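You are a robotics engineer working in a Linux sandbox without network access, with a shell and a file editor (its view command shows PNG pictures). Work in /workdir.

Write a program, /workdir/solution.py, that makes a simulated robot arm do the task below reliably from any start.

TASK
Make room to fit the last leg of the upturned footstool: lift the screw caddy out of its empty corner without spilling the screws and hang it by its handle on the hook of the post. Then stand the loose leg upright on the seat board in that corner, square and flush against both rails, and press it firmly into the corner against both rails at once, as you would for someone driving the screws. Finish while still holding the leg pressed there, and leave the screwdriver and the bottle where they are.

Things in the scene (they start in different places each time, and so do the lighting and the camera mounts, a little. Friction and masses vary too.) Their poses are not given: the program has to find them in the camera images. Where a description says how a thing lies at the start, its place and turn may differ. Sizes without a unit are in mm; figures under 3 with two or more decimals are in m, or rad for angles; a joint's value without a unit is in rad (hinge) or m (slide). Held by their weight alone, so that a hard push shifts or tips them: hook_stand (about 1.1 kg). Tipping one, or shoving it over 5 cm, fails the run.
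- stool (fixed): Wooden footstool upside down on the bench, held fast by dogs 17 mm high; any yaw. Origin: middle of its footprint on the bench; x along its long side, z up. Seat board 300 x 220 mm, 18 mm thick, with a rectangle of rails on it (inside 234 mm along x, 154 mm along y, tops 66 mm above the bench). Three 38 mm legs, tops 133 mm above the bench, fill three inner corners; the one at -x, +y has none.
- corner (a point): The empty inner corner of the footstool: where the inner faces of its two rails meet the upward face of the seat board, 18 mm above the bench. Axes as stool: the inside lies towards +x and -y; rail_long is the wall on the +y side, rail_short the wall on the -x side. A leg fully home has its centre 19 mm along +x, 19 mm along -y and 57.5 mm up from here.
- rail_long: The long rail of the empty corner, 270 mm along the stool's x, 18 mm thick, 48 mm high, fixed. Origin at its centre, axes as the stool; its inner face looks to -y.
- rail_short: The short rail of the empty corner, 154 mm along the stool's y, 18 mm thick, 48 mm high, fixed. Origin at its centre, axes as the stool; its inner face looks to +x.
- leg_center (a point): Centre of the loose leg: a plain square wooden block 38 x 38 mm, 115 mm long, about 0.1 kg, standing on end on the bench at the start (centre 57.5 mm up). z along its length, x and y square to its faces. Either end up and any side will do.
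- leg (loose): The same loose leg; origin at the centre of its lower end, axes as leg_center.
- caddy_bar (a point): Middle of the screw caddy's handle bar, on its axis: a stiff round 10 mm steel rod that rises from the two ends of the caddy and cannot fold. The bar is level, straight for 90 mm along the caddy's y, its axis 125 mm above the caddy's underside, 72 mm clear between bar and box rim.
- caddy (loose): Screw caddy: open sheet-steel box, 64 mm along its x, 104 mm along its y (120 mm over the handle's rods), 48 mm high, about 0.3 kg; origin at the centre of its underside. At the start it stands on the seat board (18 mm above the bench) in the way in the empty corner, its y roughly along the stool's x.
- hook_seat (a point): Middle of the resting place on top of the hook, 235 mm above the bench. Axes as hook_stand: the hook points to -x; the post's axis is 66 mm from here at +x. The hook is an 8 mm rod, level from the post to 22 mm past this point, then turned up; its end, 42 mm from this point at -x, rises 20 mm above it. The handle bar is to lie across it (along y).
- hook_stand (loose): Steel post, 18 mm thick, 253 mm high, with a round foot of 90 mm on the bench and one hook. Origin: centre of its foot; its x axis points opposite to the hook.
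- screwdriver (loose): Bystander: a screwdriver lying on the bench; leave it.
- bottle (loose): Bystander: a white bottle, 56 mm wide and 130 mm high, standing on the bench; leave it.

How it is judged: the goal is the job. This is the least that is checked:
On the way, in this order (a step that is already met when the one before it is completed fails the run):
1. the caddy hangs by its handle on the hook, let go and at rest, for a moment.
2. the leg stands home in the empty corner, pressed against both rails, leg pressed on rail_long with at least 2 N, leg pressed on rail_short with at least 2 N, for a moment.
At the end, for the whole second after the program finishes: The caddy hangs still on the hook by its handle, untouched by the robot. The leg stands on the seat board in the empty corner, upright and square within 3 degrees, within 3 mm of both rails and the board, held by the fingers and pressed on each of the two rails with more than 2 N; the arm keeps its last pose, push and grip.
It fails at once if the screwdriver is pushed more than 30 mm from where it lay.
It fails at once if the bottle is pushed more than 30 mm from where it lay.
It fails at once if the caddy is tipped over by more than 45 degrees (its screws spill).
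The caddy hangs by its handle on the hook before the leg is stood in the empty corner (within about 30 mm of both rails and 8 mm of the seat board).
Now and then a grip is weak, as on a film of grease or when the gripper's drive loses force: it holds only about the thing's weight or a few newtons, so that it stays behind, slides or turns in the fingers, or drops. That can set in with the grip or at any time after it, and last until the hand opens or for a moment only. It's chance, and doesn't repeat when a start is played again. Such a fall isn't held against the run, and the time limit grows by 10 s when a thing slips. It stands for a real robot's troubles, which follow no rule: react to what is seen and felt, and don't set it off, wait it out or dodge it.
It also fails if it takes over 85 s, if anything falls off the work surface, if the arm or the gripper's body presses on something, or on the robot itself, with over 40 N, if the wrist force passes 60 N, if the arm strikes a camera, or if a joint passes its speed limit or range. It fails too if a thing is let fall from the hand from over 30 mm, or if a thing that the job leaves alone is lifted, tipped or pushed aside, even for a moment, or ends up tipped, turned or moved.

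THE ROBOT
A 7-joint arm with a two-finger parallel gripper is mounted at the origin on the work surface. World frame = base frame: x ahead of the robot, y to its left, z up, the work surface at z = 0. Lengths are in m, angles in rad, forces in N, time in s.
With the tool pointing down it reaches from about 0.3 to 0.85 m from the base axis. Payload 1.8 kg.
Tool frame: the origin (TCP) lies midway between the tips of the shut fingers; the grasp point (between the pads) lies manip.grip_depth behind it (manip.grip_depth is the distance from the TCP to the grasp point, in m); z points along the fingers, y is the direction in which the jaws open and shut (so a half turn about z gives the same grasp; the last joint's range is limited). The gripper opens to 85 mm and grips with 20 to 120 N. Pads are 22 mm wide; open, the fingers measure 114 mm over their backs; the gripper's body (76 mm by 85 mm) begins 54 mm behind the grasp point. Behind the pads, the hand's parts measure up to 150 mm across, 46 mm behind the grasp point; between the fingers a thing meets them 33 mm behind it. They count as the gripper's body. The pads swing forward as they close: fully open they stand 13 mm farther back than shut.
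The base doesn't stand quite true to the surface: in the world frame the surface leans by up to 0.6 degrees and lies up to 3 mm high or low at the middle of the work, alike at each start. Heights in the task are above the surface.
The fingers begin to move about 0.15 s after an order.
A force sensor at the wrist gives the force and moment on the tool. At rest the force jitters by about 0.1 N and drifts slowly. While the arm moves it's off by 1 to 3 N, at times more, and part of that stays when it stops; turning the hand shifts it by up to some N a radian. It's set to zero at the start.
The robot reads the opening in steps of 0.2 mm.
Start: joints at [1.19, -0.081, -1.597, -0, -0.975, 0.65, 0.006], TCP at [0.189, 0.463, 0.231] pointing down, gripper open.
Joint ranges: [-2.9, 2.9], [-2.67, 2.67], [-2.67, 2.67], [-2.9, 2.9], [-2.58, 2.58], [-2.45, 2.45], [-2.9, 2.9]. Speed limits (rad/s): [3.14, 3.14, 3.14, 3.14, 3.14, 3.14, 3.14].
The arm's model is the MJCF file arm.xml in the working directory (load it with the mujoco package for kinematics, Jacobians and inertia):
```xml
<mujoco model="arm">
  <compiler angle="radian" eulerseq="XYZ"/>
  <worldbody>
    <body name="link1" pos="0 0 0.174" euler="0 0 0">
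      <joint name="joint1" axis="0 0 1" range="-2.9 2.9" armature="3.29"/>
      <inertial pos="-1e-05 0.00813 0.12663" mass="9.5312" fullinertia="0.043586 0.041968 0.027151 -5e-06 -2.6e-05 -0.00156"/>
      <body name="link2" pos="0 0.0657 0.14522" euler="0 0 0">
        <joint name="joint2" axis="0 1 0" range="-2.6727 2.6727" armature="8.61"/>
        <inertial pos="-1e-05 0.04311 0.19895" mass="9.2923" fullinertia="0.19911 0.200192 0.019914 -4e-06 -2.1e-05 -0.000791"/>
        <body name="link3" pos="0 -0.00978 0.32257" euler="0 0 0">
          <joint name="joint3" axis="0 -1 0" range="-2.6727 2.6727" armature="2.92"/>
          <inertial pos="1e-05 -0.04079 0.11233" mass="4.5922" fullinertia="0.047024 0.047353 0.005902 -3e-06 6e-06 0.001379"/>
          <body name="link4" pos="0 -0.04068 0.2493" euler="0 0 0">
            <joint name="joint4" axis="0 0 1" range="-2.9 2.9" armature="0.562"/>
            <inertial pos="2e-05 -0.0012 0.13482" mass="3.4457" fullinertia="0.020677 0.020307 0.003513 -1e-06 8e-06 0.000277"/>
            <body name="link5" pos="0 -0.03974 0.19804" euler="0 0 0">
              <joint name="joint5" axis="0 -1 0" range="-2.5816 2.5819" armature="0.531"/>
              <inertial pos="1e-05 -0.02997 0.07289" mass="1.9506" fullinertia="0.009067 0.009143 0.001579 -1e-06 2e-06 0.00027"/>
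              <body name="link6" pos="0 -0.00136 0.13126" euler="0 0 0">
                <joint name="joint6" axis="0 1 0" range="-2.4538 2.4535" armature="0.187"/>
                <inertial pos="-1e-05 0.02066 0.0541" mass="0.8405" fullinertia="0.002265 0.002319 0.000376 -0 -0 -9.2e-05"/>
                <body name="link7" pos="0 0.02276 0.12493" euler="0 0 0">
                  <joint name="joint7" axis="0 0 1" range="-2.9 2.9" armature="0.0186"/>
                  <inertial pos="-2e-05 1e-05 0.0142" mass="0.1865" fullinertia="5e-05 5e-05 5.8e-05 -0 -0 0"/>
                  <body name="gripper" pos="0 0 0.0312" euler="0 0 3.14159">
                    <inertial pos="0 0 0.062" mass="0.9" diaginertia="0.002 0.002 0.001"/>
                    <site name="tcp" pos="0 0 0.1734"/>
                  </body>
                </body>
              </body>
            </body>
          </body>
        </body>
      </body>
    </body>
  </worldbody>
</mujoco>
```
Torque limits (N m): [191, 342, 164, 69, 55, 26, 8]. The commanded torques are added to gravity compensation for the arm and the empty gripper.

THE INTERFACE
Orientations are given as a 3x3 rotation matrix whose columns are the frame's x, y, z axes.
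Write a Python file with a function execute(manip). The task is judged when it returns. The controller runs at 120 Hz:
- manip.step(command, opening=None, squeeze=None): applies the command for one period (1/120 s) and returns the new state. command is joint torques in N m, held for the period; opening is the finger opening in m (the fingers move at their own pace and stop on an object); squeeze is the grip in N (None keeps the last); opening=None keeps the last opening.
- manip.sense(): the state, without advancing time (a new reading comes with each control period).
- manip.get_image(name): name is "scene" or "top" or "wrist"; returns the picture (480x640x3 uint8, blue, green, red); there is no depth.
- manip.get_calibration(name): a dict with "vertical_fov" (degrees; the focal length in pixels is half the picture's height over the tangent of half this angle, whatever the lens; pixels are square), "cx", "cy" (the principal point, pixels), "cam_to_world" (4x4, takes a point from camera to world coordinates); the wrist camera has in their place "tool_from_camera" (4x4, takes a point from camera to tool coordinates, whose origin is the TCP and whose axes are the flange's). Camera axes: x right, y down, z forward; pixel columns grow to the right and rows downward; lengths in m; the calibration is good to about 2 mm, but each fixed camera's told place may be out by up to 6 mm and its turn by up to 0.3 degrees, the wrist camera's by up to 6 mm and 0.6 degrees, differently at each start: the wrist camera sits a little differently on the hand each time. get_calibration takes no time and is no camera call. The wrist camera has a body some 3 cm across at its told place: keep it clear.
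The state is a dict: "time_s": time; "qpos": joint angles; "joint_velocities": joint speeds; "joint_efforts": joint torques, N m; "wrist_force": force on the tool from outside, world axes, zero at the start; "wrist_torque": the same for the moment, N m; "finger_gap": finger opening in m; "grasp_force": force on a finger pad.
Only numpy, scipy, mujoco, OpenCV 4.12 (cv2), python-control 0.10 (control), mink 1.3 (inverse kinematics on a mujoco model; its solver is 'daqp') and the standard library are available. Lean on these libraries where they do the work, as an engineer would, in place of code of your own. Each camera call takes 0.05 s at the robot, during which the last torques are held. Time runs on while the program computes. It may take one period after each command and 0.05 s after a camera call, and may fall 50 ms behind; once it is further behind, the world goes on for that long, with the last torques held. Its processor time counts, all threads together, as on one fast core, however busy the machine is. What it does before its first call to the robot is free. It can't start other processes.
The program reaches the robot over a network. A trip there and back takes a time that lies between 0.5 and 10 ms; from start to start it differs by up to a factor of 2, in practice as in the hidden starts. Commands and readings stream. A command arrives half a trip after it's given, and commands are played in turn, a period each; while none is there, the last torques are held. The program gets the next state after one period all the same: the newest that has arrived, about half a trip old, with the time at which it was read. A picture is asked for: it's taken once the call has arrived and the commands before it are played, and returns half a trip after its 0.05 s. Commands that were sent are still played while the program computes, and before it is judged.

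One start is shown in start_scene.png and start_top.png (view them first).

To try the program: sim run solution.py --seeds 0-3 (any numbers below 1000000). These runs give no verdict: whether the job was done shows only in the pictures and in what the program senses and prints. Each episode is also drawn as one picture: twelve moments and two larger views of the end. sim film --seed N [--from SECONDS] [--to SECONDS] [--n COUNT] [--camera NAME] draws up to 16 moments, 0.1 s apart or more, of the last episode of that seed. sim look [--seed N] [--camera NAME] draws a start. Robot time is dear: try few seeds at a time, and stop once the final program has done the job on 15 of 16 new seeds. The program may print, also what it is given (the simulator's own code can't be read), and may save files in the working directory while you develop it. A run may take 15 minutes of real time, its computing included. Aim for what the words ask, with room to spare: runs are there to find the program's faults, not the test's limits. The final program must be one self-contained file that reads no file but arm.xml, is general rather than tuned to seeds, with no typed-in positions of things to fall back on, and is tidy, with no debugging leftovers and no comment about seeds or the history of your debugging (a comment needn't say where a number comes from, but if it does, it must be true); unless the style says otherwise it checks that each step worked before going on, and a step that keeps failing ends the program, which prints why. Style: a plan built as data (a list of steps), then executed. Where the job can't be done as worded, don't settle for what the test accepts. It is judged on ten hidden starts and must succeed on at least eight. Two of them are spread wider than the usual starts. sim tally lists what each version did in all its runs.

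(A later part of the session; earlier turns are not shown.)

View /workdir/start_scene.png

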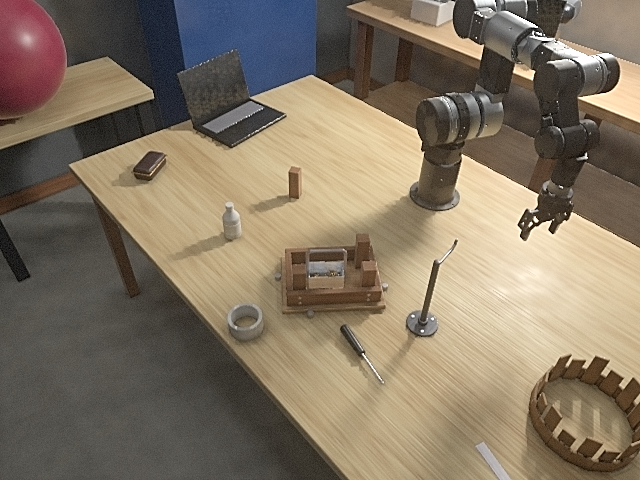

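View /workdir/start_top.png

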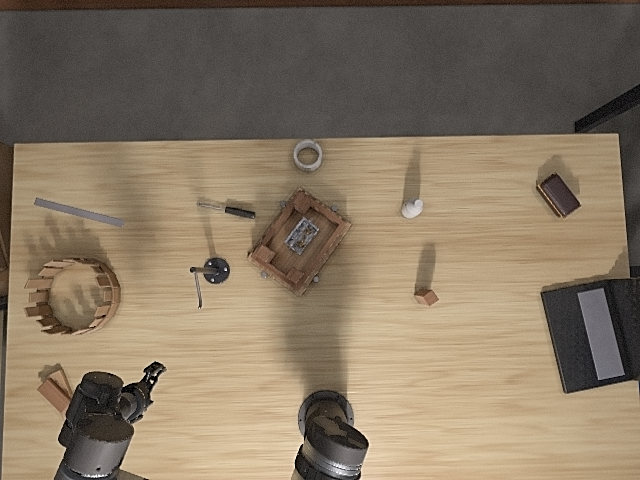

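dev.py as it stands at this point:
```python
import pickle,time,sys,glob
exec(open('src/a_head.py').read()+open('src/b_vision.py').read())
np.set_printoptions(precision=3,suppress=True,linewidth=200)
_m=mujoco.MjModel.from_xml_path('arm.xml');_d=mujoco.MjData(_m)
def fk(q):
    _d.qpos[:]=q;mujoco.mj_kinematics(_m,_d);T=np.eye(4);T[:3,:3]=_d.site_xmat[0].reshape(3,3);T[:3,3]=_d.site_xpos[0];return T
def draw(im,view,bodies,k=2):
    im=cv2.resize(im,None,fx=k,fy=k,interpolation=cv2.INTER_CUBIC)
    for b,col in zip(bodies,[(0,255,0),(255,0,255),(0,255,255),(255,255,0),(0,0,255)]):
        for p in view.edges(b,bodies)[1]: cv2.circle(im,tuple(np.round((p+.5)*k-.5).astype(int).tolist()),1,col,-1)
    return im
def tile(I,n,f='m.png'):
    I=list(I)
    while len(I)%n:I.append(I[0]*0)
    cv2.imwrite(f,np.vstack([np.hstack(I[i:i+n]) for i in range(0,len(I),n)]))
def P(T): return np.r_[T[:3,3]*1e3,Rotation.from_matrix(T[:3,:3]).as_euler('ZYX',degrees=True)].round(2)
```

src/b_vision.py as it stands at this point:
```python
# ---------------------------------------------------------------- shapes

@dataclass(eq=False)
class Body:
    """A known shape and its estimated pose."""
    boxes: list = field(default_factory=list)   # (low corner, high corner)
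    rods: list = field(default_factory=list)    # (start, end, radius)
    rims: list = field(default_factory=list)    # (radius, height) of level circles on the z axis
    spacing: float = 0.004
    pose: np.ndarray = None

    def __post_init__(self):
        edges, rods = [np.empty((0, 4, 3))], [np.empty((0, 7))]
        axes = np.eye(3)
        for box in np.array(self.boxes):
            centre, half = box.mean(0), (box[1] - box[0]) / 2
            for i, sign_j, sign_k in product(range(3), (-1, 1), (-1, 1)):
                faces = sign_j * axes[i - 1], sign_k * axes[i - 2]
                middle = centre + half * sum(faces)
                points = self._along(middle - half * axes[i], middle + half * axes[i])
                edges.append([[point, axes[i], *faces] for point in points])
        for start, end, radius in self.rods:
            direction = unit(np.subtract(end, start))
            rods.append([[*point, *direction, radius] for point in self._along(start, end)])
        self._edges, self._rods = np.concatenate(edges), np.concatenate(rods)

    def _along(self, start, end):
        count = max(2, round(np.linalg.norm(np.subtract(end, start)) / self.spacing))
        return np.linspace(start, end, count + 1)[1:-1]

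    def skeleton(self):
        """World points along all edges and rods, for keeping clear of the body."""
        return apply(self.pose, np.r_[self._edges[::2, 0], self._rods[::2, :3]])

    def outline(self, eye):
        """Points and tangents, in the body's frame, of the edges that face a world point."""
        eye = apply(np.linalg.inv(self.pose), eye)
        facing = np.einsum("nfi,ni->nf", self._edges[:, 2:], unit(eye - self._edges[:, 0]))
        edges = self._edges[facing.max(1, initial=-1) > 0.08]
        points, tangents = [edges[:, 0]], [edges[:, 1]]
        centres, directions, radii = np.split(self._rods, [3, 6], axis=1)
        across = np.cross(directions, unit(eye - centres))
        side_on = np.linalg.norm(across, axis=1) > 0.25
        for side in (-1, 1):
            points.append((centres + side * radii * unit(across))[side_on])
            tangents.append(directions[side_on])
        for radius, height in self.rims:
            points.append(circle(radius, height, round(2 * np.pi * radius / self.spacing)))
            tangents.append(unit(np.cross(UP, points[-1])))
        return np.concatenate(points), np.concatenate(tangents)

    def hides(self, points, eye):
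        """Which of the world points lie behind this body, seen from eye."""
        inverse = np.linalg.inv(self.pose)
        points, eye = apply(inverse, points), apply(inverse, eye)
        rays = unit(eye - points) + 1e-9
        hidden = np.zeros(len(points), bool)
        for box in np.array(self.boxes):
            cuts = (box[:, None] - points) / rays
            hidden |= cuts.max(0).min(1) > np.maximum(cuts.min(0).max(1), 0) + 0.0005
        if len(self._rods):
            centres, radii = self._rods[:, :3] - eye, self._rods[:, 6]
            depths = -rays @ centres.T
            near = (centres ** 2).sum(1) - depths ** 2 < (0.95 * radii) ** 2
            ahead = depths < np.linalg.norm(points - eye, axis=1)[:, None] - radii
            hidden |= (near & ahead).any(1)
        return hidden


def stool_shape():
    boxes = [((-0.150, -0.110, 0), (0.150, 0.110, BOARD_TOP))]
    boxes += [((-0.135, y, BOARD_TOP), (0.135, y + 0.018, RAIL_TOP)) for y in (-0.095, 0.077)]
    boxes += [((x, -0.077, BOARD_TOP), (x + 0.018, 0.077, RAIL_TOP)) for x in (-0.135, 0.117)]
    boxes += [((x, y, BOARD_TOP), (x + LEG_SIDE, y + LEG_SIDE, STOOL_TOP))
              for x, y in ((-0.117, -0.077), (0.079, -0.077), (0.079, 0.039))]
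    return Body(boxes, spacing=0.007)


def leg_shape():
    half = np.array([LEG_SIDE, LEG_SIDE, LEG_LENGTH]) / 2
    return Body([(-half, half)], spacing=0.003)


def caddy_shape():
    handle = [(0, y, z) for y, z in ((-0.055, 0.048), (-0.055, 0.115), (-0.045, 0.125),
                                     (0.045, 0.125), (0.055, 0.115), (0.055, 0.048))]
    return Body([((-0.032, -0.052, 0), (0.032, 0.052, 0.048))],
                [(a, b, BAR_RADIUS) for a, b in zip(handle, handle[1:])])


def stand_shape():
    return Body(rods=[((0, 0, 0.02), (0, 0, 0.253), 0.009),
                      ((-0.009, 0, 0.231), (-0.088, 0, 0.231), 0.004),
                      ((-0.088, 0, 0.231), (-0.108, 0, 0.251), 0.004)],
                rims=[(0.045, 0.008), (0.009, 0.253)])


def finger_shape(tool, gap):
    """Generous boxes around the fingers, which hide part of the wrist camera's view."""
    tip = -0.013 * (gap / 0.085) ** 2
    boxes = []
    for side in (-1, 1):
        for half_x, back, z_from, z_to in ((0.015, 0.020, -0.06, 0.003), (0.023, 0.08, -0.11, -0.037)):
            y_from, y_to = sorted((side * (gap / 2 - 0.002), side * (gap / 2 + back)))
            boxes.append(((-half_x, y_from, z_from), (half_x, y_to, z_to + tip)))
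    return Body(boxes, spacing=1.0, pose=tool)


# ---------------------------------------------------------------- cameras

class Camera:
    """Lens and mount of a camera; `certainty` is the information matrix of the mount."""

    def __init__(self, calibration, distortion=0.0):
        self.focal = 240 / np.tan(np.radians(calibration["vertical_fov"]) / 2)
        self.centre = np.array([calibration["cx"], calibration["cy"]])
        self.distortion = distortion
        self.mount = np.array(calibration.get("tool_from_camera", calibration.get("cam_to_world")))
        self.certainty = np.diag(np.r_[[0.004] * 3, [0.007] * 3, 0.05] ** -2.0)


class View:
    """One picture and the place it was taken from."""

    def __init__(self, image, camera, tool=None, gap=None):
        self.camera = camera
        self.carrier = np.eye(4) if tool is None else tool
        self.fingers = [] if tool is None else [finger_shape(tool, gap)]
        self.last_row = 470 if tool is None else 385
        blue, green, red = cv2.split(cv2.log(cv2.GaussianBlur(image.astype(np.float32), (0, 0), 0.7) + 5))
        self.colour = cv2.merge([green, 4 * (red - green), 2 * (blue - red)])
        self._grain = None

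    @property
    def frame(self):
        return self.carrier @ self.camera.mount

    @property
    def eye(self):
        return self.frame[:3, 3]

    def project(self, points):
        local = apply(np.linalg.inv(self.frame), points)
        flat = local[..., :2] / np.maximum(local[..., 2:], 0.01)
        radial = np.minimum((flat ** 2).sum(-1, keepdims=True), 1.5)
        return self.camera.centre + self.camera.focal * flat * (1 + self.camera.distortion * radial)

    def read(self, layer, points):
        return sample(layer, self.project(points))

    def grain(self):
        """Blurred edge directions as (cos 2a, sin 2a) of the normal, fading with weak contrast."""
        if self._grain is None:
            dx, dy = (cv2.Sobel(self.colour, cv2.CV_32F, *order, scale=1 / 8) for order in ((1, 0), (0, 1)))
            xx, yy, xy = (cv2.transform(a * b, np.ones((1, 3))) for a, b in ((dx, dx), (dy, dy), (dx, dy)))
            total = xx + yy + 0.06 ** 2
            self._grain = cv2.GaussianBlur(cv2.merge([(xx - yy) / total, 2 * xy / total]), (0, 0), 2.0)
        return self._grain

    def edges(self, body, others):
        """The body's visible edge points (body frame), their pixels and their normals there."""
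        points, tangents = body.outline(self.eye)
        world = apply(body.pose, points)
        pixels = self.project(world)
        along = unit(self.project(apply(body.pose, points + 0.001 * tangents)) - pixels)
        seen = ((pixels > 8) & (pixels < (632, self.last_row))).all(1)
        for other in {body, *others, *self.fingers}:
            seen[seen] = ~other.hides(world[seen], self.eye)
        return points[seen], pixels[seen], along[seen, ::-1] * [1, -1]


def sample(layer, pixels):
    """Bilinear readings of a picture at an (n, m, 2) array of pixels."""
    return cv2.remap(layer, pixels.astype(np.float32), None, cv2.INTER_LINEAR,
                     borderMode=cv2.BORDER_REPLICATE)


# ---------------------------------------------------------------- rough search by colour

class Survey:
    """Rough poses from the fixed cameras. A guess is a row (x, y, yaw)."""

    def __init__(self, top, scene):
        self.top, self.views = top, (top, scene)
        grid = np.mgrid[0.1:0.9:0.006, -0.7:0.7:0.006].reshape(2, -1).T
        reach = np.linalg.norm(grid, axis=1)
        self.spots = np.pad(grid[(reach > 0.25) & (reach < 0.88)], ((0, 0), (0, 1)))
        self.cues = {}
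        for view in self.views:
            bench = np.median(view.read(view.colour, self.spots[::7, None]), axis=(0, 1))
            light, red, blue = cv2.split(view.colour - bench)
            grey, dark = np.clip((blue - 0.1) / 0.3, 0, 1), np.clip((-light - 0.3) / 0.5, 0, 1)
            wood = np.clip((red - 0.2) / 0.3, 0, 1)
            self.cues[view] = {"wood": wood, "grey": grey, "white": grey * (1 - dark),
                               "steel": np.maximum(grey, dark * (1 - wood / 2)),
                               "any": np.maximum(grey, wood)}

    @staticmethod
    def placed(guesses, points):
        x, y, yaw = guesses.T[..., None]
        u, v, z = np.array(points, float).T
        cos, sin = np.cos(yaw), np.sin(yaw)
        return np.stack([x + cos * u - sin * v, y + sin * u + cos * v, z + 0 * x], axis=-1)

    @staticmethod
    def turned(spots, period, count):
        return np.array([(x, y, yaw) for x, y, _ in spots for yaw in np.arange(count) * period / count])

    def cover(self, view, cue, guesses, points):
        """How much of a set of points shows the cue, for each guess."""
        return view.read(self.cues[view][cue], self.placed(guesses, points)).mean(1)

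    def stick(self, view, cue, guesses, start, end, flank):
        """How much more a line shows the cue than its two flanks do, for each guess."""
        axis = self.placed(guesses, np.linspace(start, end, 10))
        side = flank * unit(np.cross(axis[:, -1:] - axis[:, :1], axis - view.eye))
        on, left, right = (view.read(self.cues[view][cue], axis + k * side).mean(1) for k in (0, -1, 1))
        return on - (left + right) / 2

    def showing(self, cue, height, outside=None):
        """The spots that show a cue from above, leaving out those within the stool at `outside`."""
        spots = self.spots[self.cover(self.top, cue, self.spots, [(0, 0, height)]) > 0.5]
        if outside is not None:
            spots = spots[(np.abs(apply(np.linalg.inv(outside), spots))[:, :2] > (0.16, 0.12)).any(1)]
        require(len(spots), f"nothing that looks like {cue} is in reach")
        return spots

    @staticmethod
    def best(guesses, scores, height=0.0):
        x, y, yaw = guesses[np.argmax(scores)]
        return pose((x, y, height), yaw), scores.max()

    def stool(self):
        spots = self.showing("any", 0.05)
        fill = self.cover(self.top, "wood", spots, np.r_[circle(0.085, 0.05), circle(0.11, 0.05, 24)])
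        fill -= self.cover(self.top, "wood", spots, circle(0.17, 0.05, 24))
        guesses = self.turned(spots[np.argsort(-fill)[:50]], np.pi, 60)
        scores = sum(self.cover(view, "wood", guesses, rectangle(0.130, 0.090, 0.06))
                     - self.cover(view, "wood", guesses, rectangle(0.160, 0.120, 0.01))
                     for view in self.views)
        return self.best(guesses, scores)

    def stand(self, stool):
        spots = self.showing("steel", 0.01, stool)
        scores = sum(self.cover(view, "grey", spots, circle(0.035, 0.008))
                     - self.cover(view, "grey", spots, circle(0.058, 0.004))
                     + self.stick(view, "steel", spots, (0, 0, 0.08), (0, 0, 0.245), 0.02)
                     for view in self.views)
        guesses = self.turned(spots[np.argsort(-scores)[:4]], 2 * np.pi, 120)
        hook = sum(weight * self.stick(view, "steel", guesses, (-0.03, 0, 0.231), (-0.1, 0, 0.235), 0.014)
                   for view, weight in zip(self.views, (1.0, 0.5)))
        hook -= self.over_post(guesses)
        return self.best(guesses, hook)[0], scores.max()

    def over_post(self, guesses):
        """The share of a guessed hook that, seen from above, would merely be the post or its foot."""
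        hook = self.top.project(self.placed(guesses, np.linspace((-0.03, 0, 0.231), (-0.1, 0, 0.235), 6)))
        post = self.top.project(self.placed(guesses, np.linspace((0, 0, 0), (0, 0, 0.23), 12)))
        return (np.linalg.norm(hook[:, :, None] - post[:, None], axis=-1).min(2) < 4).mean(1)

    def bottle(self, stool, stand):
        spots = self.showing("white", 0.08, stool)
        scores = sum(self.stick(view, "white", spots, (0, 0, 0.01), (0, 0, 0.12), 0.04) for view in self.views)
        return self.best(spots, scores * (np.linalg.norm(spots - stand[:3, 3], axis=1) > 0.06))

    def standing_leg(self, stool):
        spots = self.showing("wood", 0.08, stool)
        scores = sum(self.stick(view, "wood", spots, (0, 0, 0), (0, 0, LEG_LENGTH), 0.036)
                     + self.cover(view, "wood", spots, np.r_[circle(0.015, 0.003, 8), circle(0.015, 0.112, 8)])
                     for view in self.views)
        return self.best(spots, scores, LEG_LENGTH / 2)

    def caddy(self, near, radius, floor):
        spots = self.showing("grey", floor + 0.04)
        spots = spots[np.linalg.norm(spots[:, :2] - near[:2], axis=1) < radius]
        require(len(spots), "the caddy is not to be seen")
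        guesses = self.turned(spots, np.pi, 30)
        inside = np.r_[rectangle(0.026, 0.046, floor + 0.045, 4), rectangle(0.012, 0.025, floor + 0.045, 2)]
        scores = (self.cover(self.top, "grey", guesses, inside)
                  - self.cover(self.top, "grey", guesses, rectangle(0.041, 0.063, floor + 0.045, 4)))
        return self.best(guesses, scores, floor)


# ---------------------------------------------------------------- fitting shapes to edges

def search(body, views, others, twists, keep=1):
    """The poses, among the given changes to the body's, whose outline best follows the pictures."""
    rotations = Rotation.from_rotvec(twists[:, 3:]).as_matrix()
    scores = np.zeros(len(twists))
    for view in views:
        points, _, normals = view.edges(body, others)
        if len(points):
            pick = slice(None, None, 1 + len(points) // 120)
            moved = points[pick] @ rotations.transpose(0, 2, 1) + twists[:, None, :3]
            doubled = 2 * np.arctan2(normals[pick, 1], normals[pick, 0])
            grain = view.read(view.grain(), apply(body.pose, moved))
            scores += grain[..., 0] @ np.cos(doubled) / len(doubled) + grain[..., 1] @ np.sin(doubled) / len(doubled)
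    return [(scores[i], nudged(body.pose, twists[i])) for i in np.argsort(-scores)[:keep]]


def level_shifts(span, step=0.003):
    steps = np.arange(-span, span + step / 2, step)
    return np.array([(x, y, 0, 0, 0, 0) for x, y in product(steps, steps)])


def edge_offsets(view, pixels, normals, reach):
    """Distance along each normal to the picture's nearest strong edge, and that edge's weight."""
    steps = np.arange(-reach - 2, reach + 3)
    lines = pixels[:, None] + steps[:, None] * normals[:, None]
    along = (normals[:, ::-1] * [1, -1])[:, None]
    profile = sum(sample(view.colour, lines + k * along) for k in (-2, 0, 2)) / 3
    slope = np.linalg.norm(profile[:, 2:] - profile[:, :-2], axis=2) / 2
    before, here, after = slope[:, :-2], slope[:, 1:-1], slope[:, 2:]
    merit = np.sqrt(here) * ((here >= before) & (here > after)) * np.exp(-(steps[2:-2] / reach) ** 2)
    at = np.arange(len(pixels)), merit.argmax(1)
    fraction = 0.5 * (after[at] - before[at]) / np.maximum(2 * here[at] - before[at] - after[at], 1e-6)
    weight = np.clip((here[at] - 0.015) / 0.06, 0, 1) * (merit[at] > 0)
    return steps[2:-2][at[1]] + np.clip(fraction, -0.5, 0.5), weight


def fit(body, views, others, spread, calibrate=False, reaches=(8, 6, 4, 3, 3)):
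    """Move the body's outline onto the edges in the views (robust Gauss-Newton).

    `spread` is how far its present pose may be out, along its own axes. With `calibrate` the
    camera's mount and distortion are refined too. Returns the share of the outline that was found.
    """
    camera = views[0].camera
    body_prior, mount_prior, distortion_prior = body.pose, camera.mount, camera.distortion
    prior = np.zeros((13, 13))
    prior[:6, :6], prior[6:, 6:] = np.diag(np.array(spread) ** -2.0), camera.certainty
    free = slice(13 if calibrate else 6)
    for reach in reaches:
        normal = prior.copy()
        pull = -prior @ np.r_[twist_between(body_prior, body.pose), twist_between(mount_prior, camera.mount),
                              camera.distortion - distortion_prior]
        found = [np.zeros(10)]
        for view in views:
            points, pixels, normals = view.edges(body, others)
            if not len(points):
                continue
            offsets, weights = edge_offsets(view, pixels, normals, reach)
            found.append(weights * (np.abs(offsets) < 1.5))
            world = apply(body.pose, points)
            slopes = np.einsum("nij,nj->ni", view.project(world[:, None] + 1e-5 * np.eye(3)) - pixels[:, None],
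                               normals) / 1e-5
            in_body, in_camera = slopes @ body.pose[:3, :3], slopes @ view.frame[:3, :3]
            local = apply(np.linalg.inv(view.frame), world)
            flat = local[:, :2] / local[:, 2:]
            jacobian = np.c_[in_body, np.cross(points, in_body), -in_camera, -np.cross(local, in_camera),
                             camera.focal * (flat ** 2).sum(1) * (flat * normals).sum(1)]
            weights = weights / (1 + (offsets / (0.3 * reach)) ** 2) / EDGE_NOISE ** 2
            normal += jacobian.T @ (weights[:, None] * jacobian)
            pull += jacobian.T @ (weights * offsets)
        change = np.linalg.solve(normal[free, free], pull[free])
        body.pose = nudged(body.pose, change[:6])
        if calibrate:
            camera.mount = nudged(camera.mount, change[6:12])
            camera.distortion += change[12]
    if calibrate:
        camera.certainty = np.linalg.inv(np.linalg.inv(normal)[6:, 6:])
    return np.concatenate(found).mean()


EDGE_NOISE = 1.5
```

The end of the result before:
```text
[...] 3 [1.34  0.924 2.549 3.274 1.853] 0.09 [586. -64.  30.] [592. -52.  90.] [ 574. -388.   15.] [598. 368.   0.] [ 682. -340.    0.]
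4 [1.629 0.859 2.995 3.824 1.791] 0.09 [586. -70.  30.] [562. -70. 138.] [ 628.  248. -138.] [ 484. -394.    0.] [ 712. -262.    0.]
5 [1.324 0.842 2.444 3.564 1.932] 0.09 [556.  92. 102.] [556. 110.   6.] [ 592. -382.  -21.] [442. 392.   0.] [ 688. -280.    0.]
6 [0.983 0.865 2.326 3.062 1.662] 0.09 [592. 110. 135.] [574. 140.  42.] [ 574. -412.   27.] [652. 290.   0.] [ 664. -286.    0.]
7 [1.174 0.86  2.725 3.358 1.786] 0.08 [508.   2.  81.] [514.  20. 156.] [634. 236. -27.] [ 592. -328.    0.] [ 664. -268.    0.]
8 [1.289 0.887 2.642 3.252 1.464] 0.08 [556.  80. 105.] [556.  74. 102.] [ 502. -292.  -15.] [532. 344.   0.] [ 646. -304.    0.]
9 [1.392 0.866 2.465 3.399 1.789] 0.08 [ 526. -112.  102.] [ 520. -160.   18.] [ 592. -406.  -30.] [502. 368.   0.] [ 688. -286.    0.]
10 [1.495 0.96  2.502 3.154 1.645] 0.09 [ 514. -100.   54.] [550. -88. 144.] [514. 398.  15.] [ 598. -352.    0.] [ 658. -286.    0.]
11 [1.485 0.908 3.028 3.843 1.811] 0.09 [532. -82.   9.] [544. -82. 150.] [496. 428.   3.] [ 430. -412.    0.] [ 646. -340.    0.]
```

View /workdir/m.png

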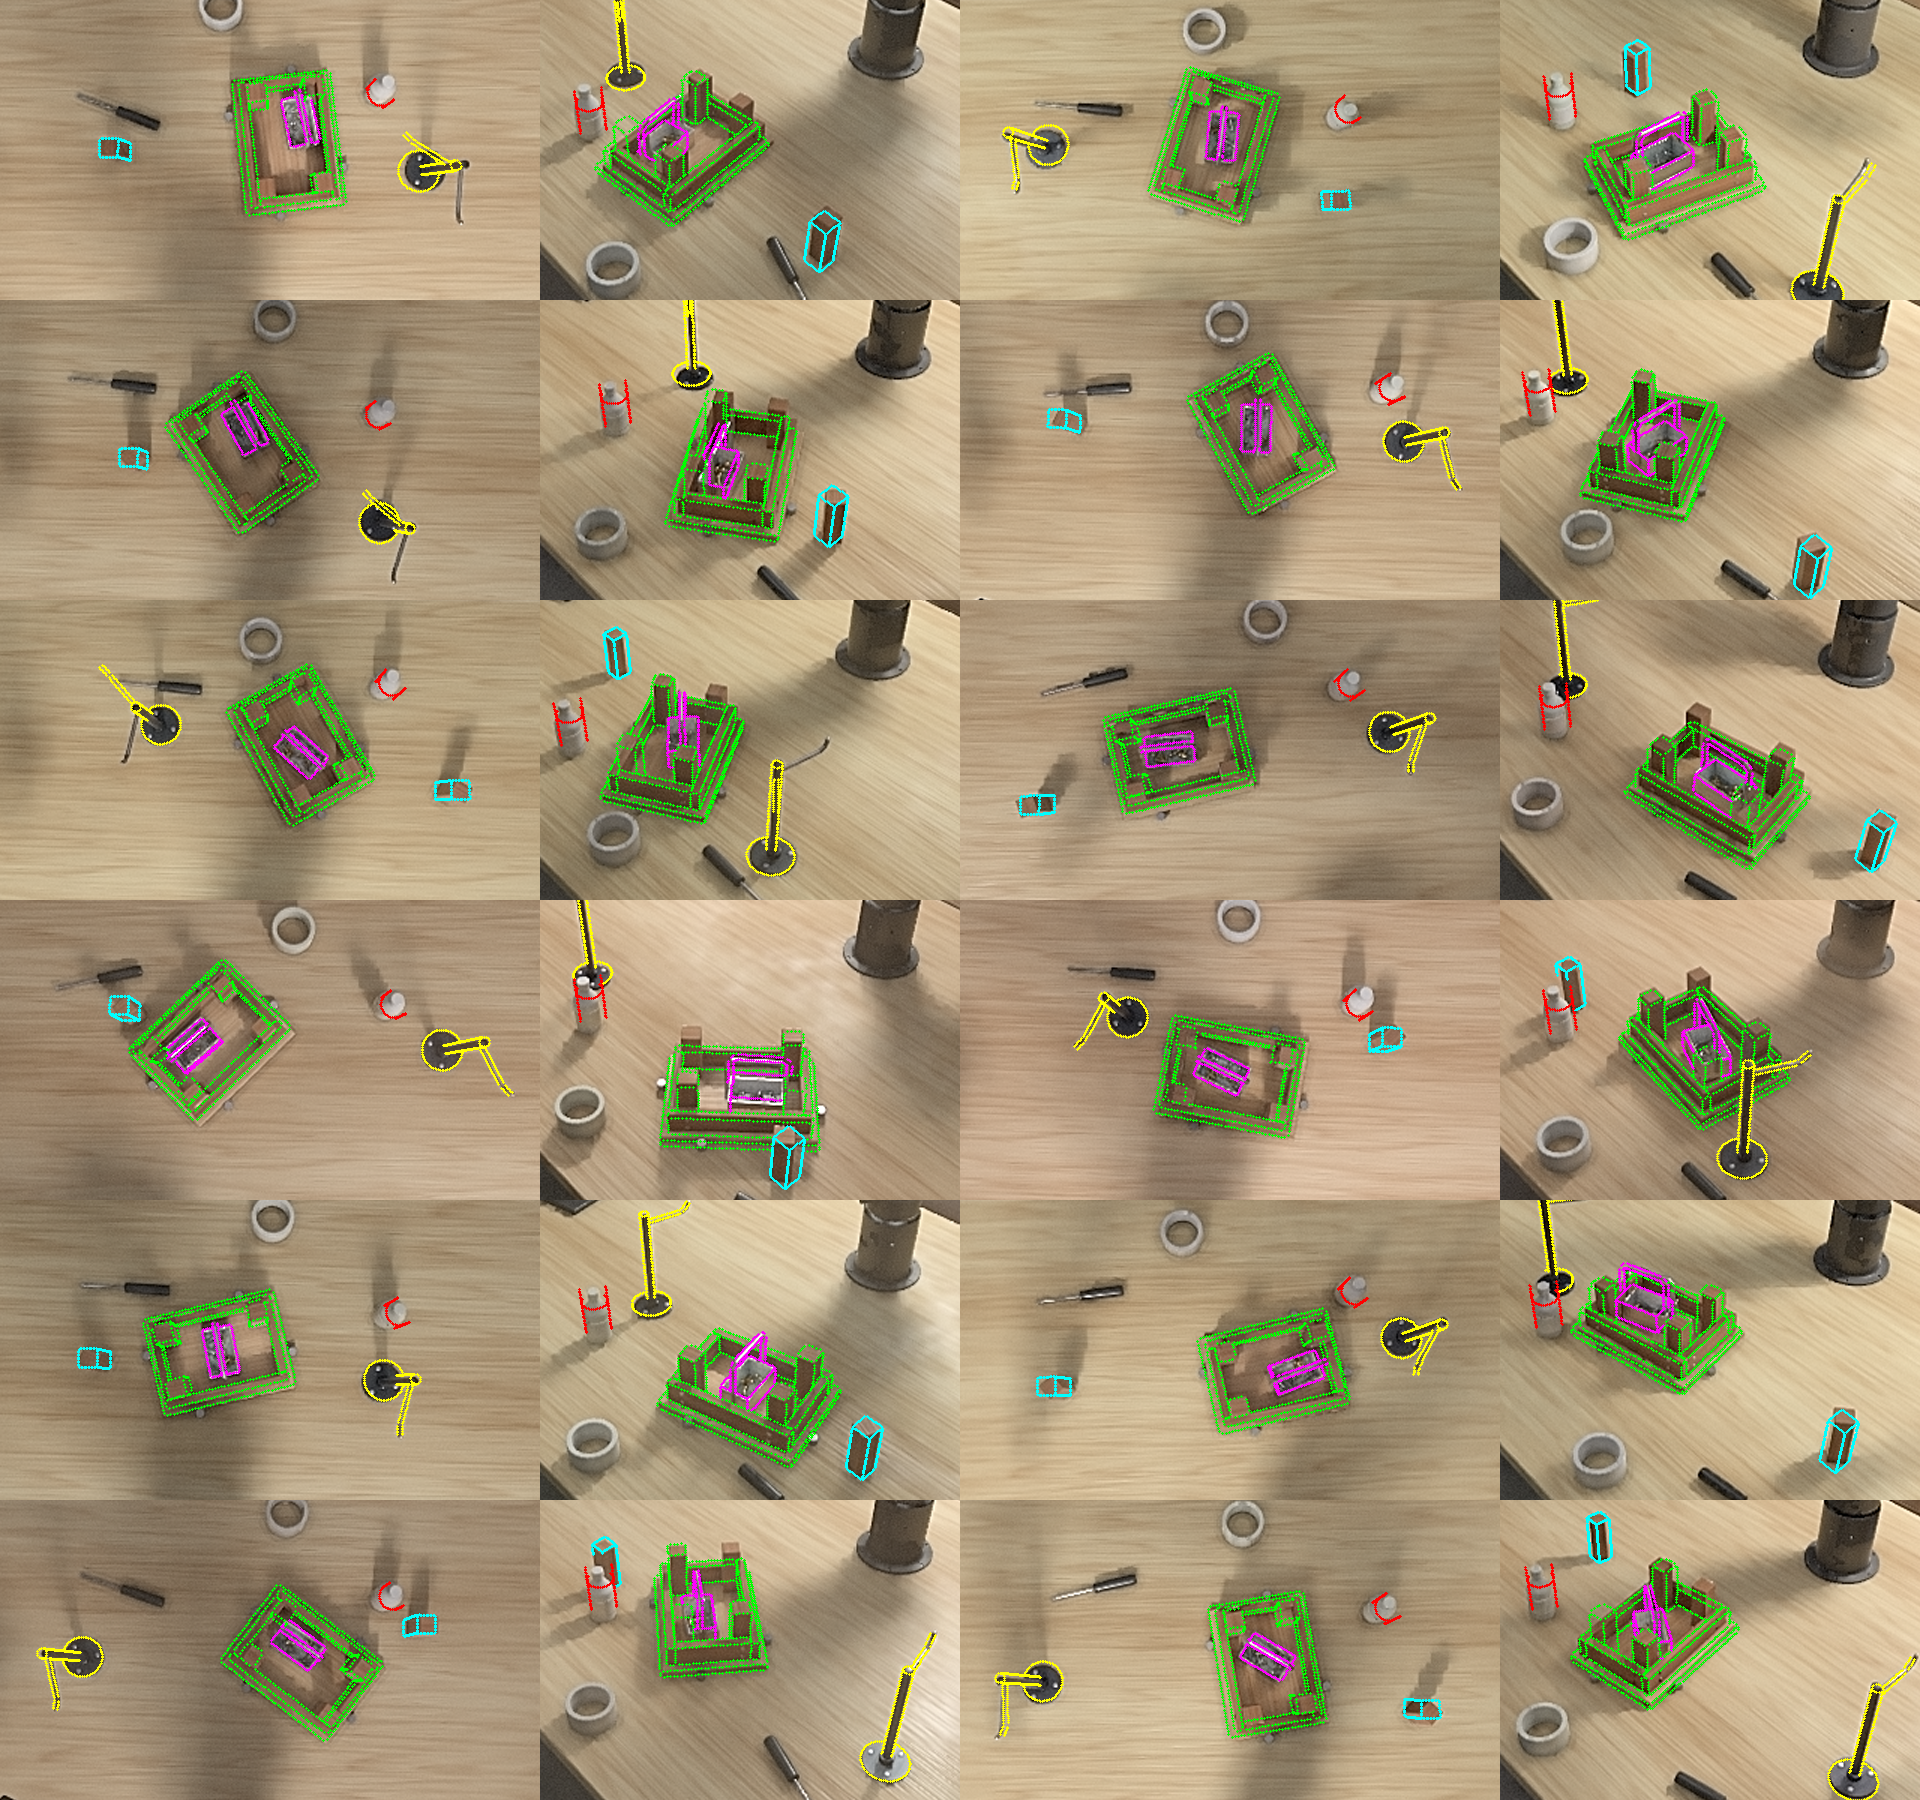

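```bash
cd /workdir; python - <<'E'
import re
s=open('src/b_vision.py').read()
a=s.index("        guesses = self.turned(spots[np.argsort(-scores)[:4]]");b=s.index("    def bottle(")
s=s[:a]+"        return self.best(spots, scores)\n\n"+s[b:]
a=s.index("def search(");b=s.index("def edge_offsets")
s=s[:a]+'''def slide(body, views, others, span):
    """Shift the body, level, to where its outline best follows the pictures; returns the match."""
    steps = np.arange(-span, span + 0.001, 0.0025)
    shifts = np.array([(x, y, 0) for x, y in product(steps, steps)])
    scores = np.zeros(len(shifts))
    for view in views:
        points, _, normals = view.edges(body, others)
        if len(points):
            pick = slice(None, None, 1 + len(points) // 120)
            doubled = 2 * np.arctan2(normals[pick, 1], normals[pick, 0])
            grain = view.read(view.grain(), apply(body.pose, points[pick]) + shifts[:, None])
            scores += (grain[..., 0] @ np.cos(doubled) + grain[..., 1] @ np.sin(doubled)) / (len(doubled) + 5)
    body.pose = shifted(body.pose, shifts[scores.argmax()])
    return scores.max()


'''+s[b:]
s=s.replace("\n\nEDGE_NOISE = 1.5\n",'''

def locate(body, views, others, guesses, spread, span=0.0125, finalists=3):
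    """Give the body the best-fitting pose near any of the guesses; returns the share found."""
    slid, fitted = [], []
    for body.pose in guesses:
        slid.append((slide(body, views, others, span), body.pose))
    for _, body.pose in sorted(slid, key=lambda entry: -entry[0])[:finalists]:
        fitted.append((fit(body, views, others, spread), body.pose))
    found, body.pose = max(fitted, key=lambda entry: entry[0])
    return found


def turns(frame, degrees):
    return [frame @ pose(yaw=angle) for angle in np.radians(degrees)]
''')
s=s.replace("# ---------------------------------------------------------------- fitting shapes to edges\n","# ---------------------------------------------------------------- fitting shapes to edges\n\nEDGE_NOISE = 1.5   # pixels\n\n")
open('src/b_vision.py','w').write(s)
E
cat > t2.py <<'E'
from dev import *
c,im,st=pickle.load(open(f'data/p0.pkl','rb'))
V=[View(im[n],Camera(c[n])) for n in('top','scene')];S=Survey(*V)
B=[stool_shape(),caddy_shape(),stand_shape(),leg_shape()]
B[0].pose,a=S.stool();B[1].pose,b=S.caddy(B[0].pose[:3,3],.1,.018);B[2].pose,c_=S.stand(B[0].pose);B[3].pose,d=S.standing_leg(B[0].pose)
c,ims,log=pickle.load(open('data/w0.pkl','rb'));cam=Camera(c['wrist']);M0=cam.mount
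W=[View(i,cam,fk(s['qpos']),s['finger_gap']) for i,s in ims[:5]]
sp=[.01,.01,.003,.006,.006,.1]
t=time.process_time()
def rep(n,x,b):
    global t
    print(n,round(x,3),P(b.pose),twist_between(M0,cam.mount)*1e3,round(cam.distortion,4),round(time.process_time()-t,2));t=time.process_time()
rep('stool',locate(B[0],W[1:4],[B[1]],turns(B[0].pose,[-3,0,3,177,180,183]),sp),B[0])
for k in range(2):rep('cal',fit(B[0],W,[B[1]],sp,True,(10,8,6,4,4,3,3,3)),B[0])
print(np.sqrt(np.diag(np.linalg.inv(cam.certainty)))*1e3)
T=B[0].pose
for w in W: B[0].pose=T;rep('single',fit(B[0],[w],[B[1]],sp),B[0])
B[0].pose=T
rep('caddy',locate(B[1],W[1:4],B[:1],turns(B[1].pose,[-10,-5,0,5,10]),sp),B[1])
rep('stand',locate(B[2],W[4:],B[:1],turns(B[2].pose,range(0,360,5)),sp),B[2])
rep('leg',locate(B[3],W[:2],B[:1],turns(B[3].pose,range(0,90,10)),sp),B[3])
tile([draw(ims[i][0],W[i],B,1.5) for i in range(5)],2)
E
python t2.py
```

View /workdir/m.png

```text
stool 0.524 [ 581.89  -57.61    3.59 -173.56    0.11   -0.38] [ 0.  0. -0.  0. -0.  0.] 0.0 0.18
cal 0.794 [ 583.11  -59.04    2.74 -173.89    0.07   -0.63] [-2.993 -0.587 -1.877  5.892  6.335  4.795] -0.0019 0.09
cal 0.795 [ 583.12  -59.05    2.73 -173.89    0.05   -0.64] [-3.015 -0.544 -1.942  6.015  6.4    4.821] -0.0016 0.09
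[0.207 0.584 1.811 0.802 0.454 0.341 1.354]
single 0.78 [ 583.37  -60.43    2.65 -173.8     0.04   -0.07] [-3.015 -0.544 -1.942  6.015  6.4    4.821] -0.0016 0.01
single 0.834 [ 583.75  -58.85    3.67 -174.1     0.     -0.48] [-3.015 -0.544 -1.942  6.015  6.4    4.821] -0.0016 0.01
single 0.743 [ 583.41  -59.43    2.04 -173.76    0.12   -0.59] [-3.015 -0.544 -1.942  6.015  6.4    4.821] -0.0016 0.01
single 0.735 [ 582.82  -59.13    2.51 -173.92    0.21   -0.64] [-3.015 -0.544 -1.942  6.015  6.4    4.821] -0.0016 0.01
single 0.879 [ 583.65  -58.1     1.39 -173.88   -0.02   -0.85] [-3.015 -0.544 -1.942  6.015  6.4    4.821] -0.0016 0.01
caddy 0.615 [620.35 -88.57  20.29 101.08  -0.37  -0.5 ] [-3.015 -0.544 -1.942  6.015  6.4    4.821] -0.0016 0.07
stand 0.831 [ 518.22 -370.57   -6.53   -6.1    -0.05    0.58] [-3.015 -0.544 -1.942  6.015  6.4    4.821] -0.0016 0.11
leg 0.86 [565.07 305.8   63.38   1.83  -0.01   0.62] [-3.015 -0.544 -1.942  6.015  6.4    4.821] -0.0016 0.05
```

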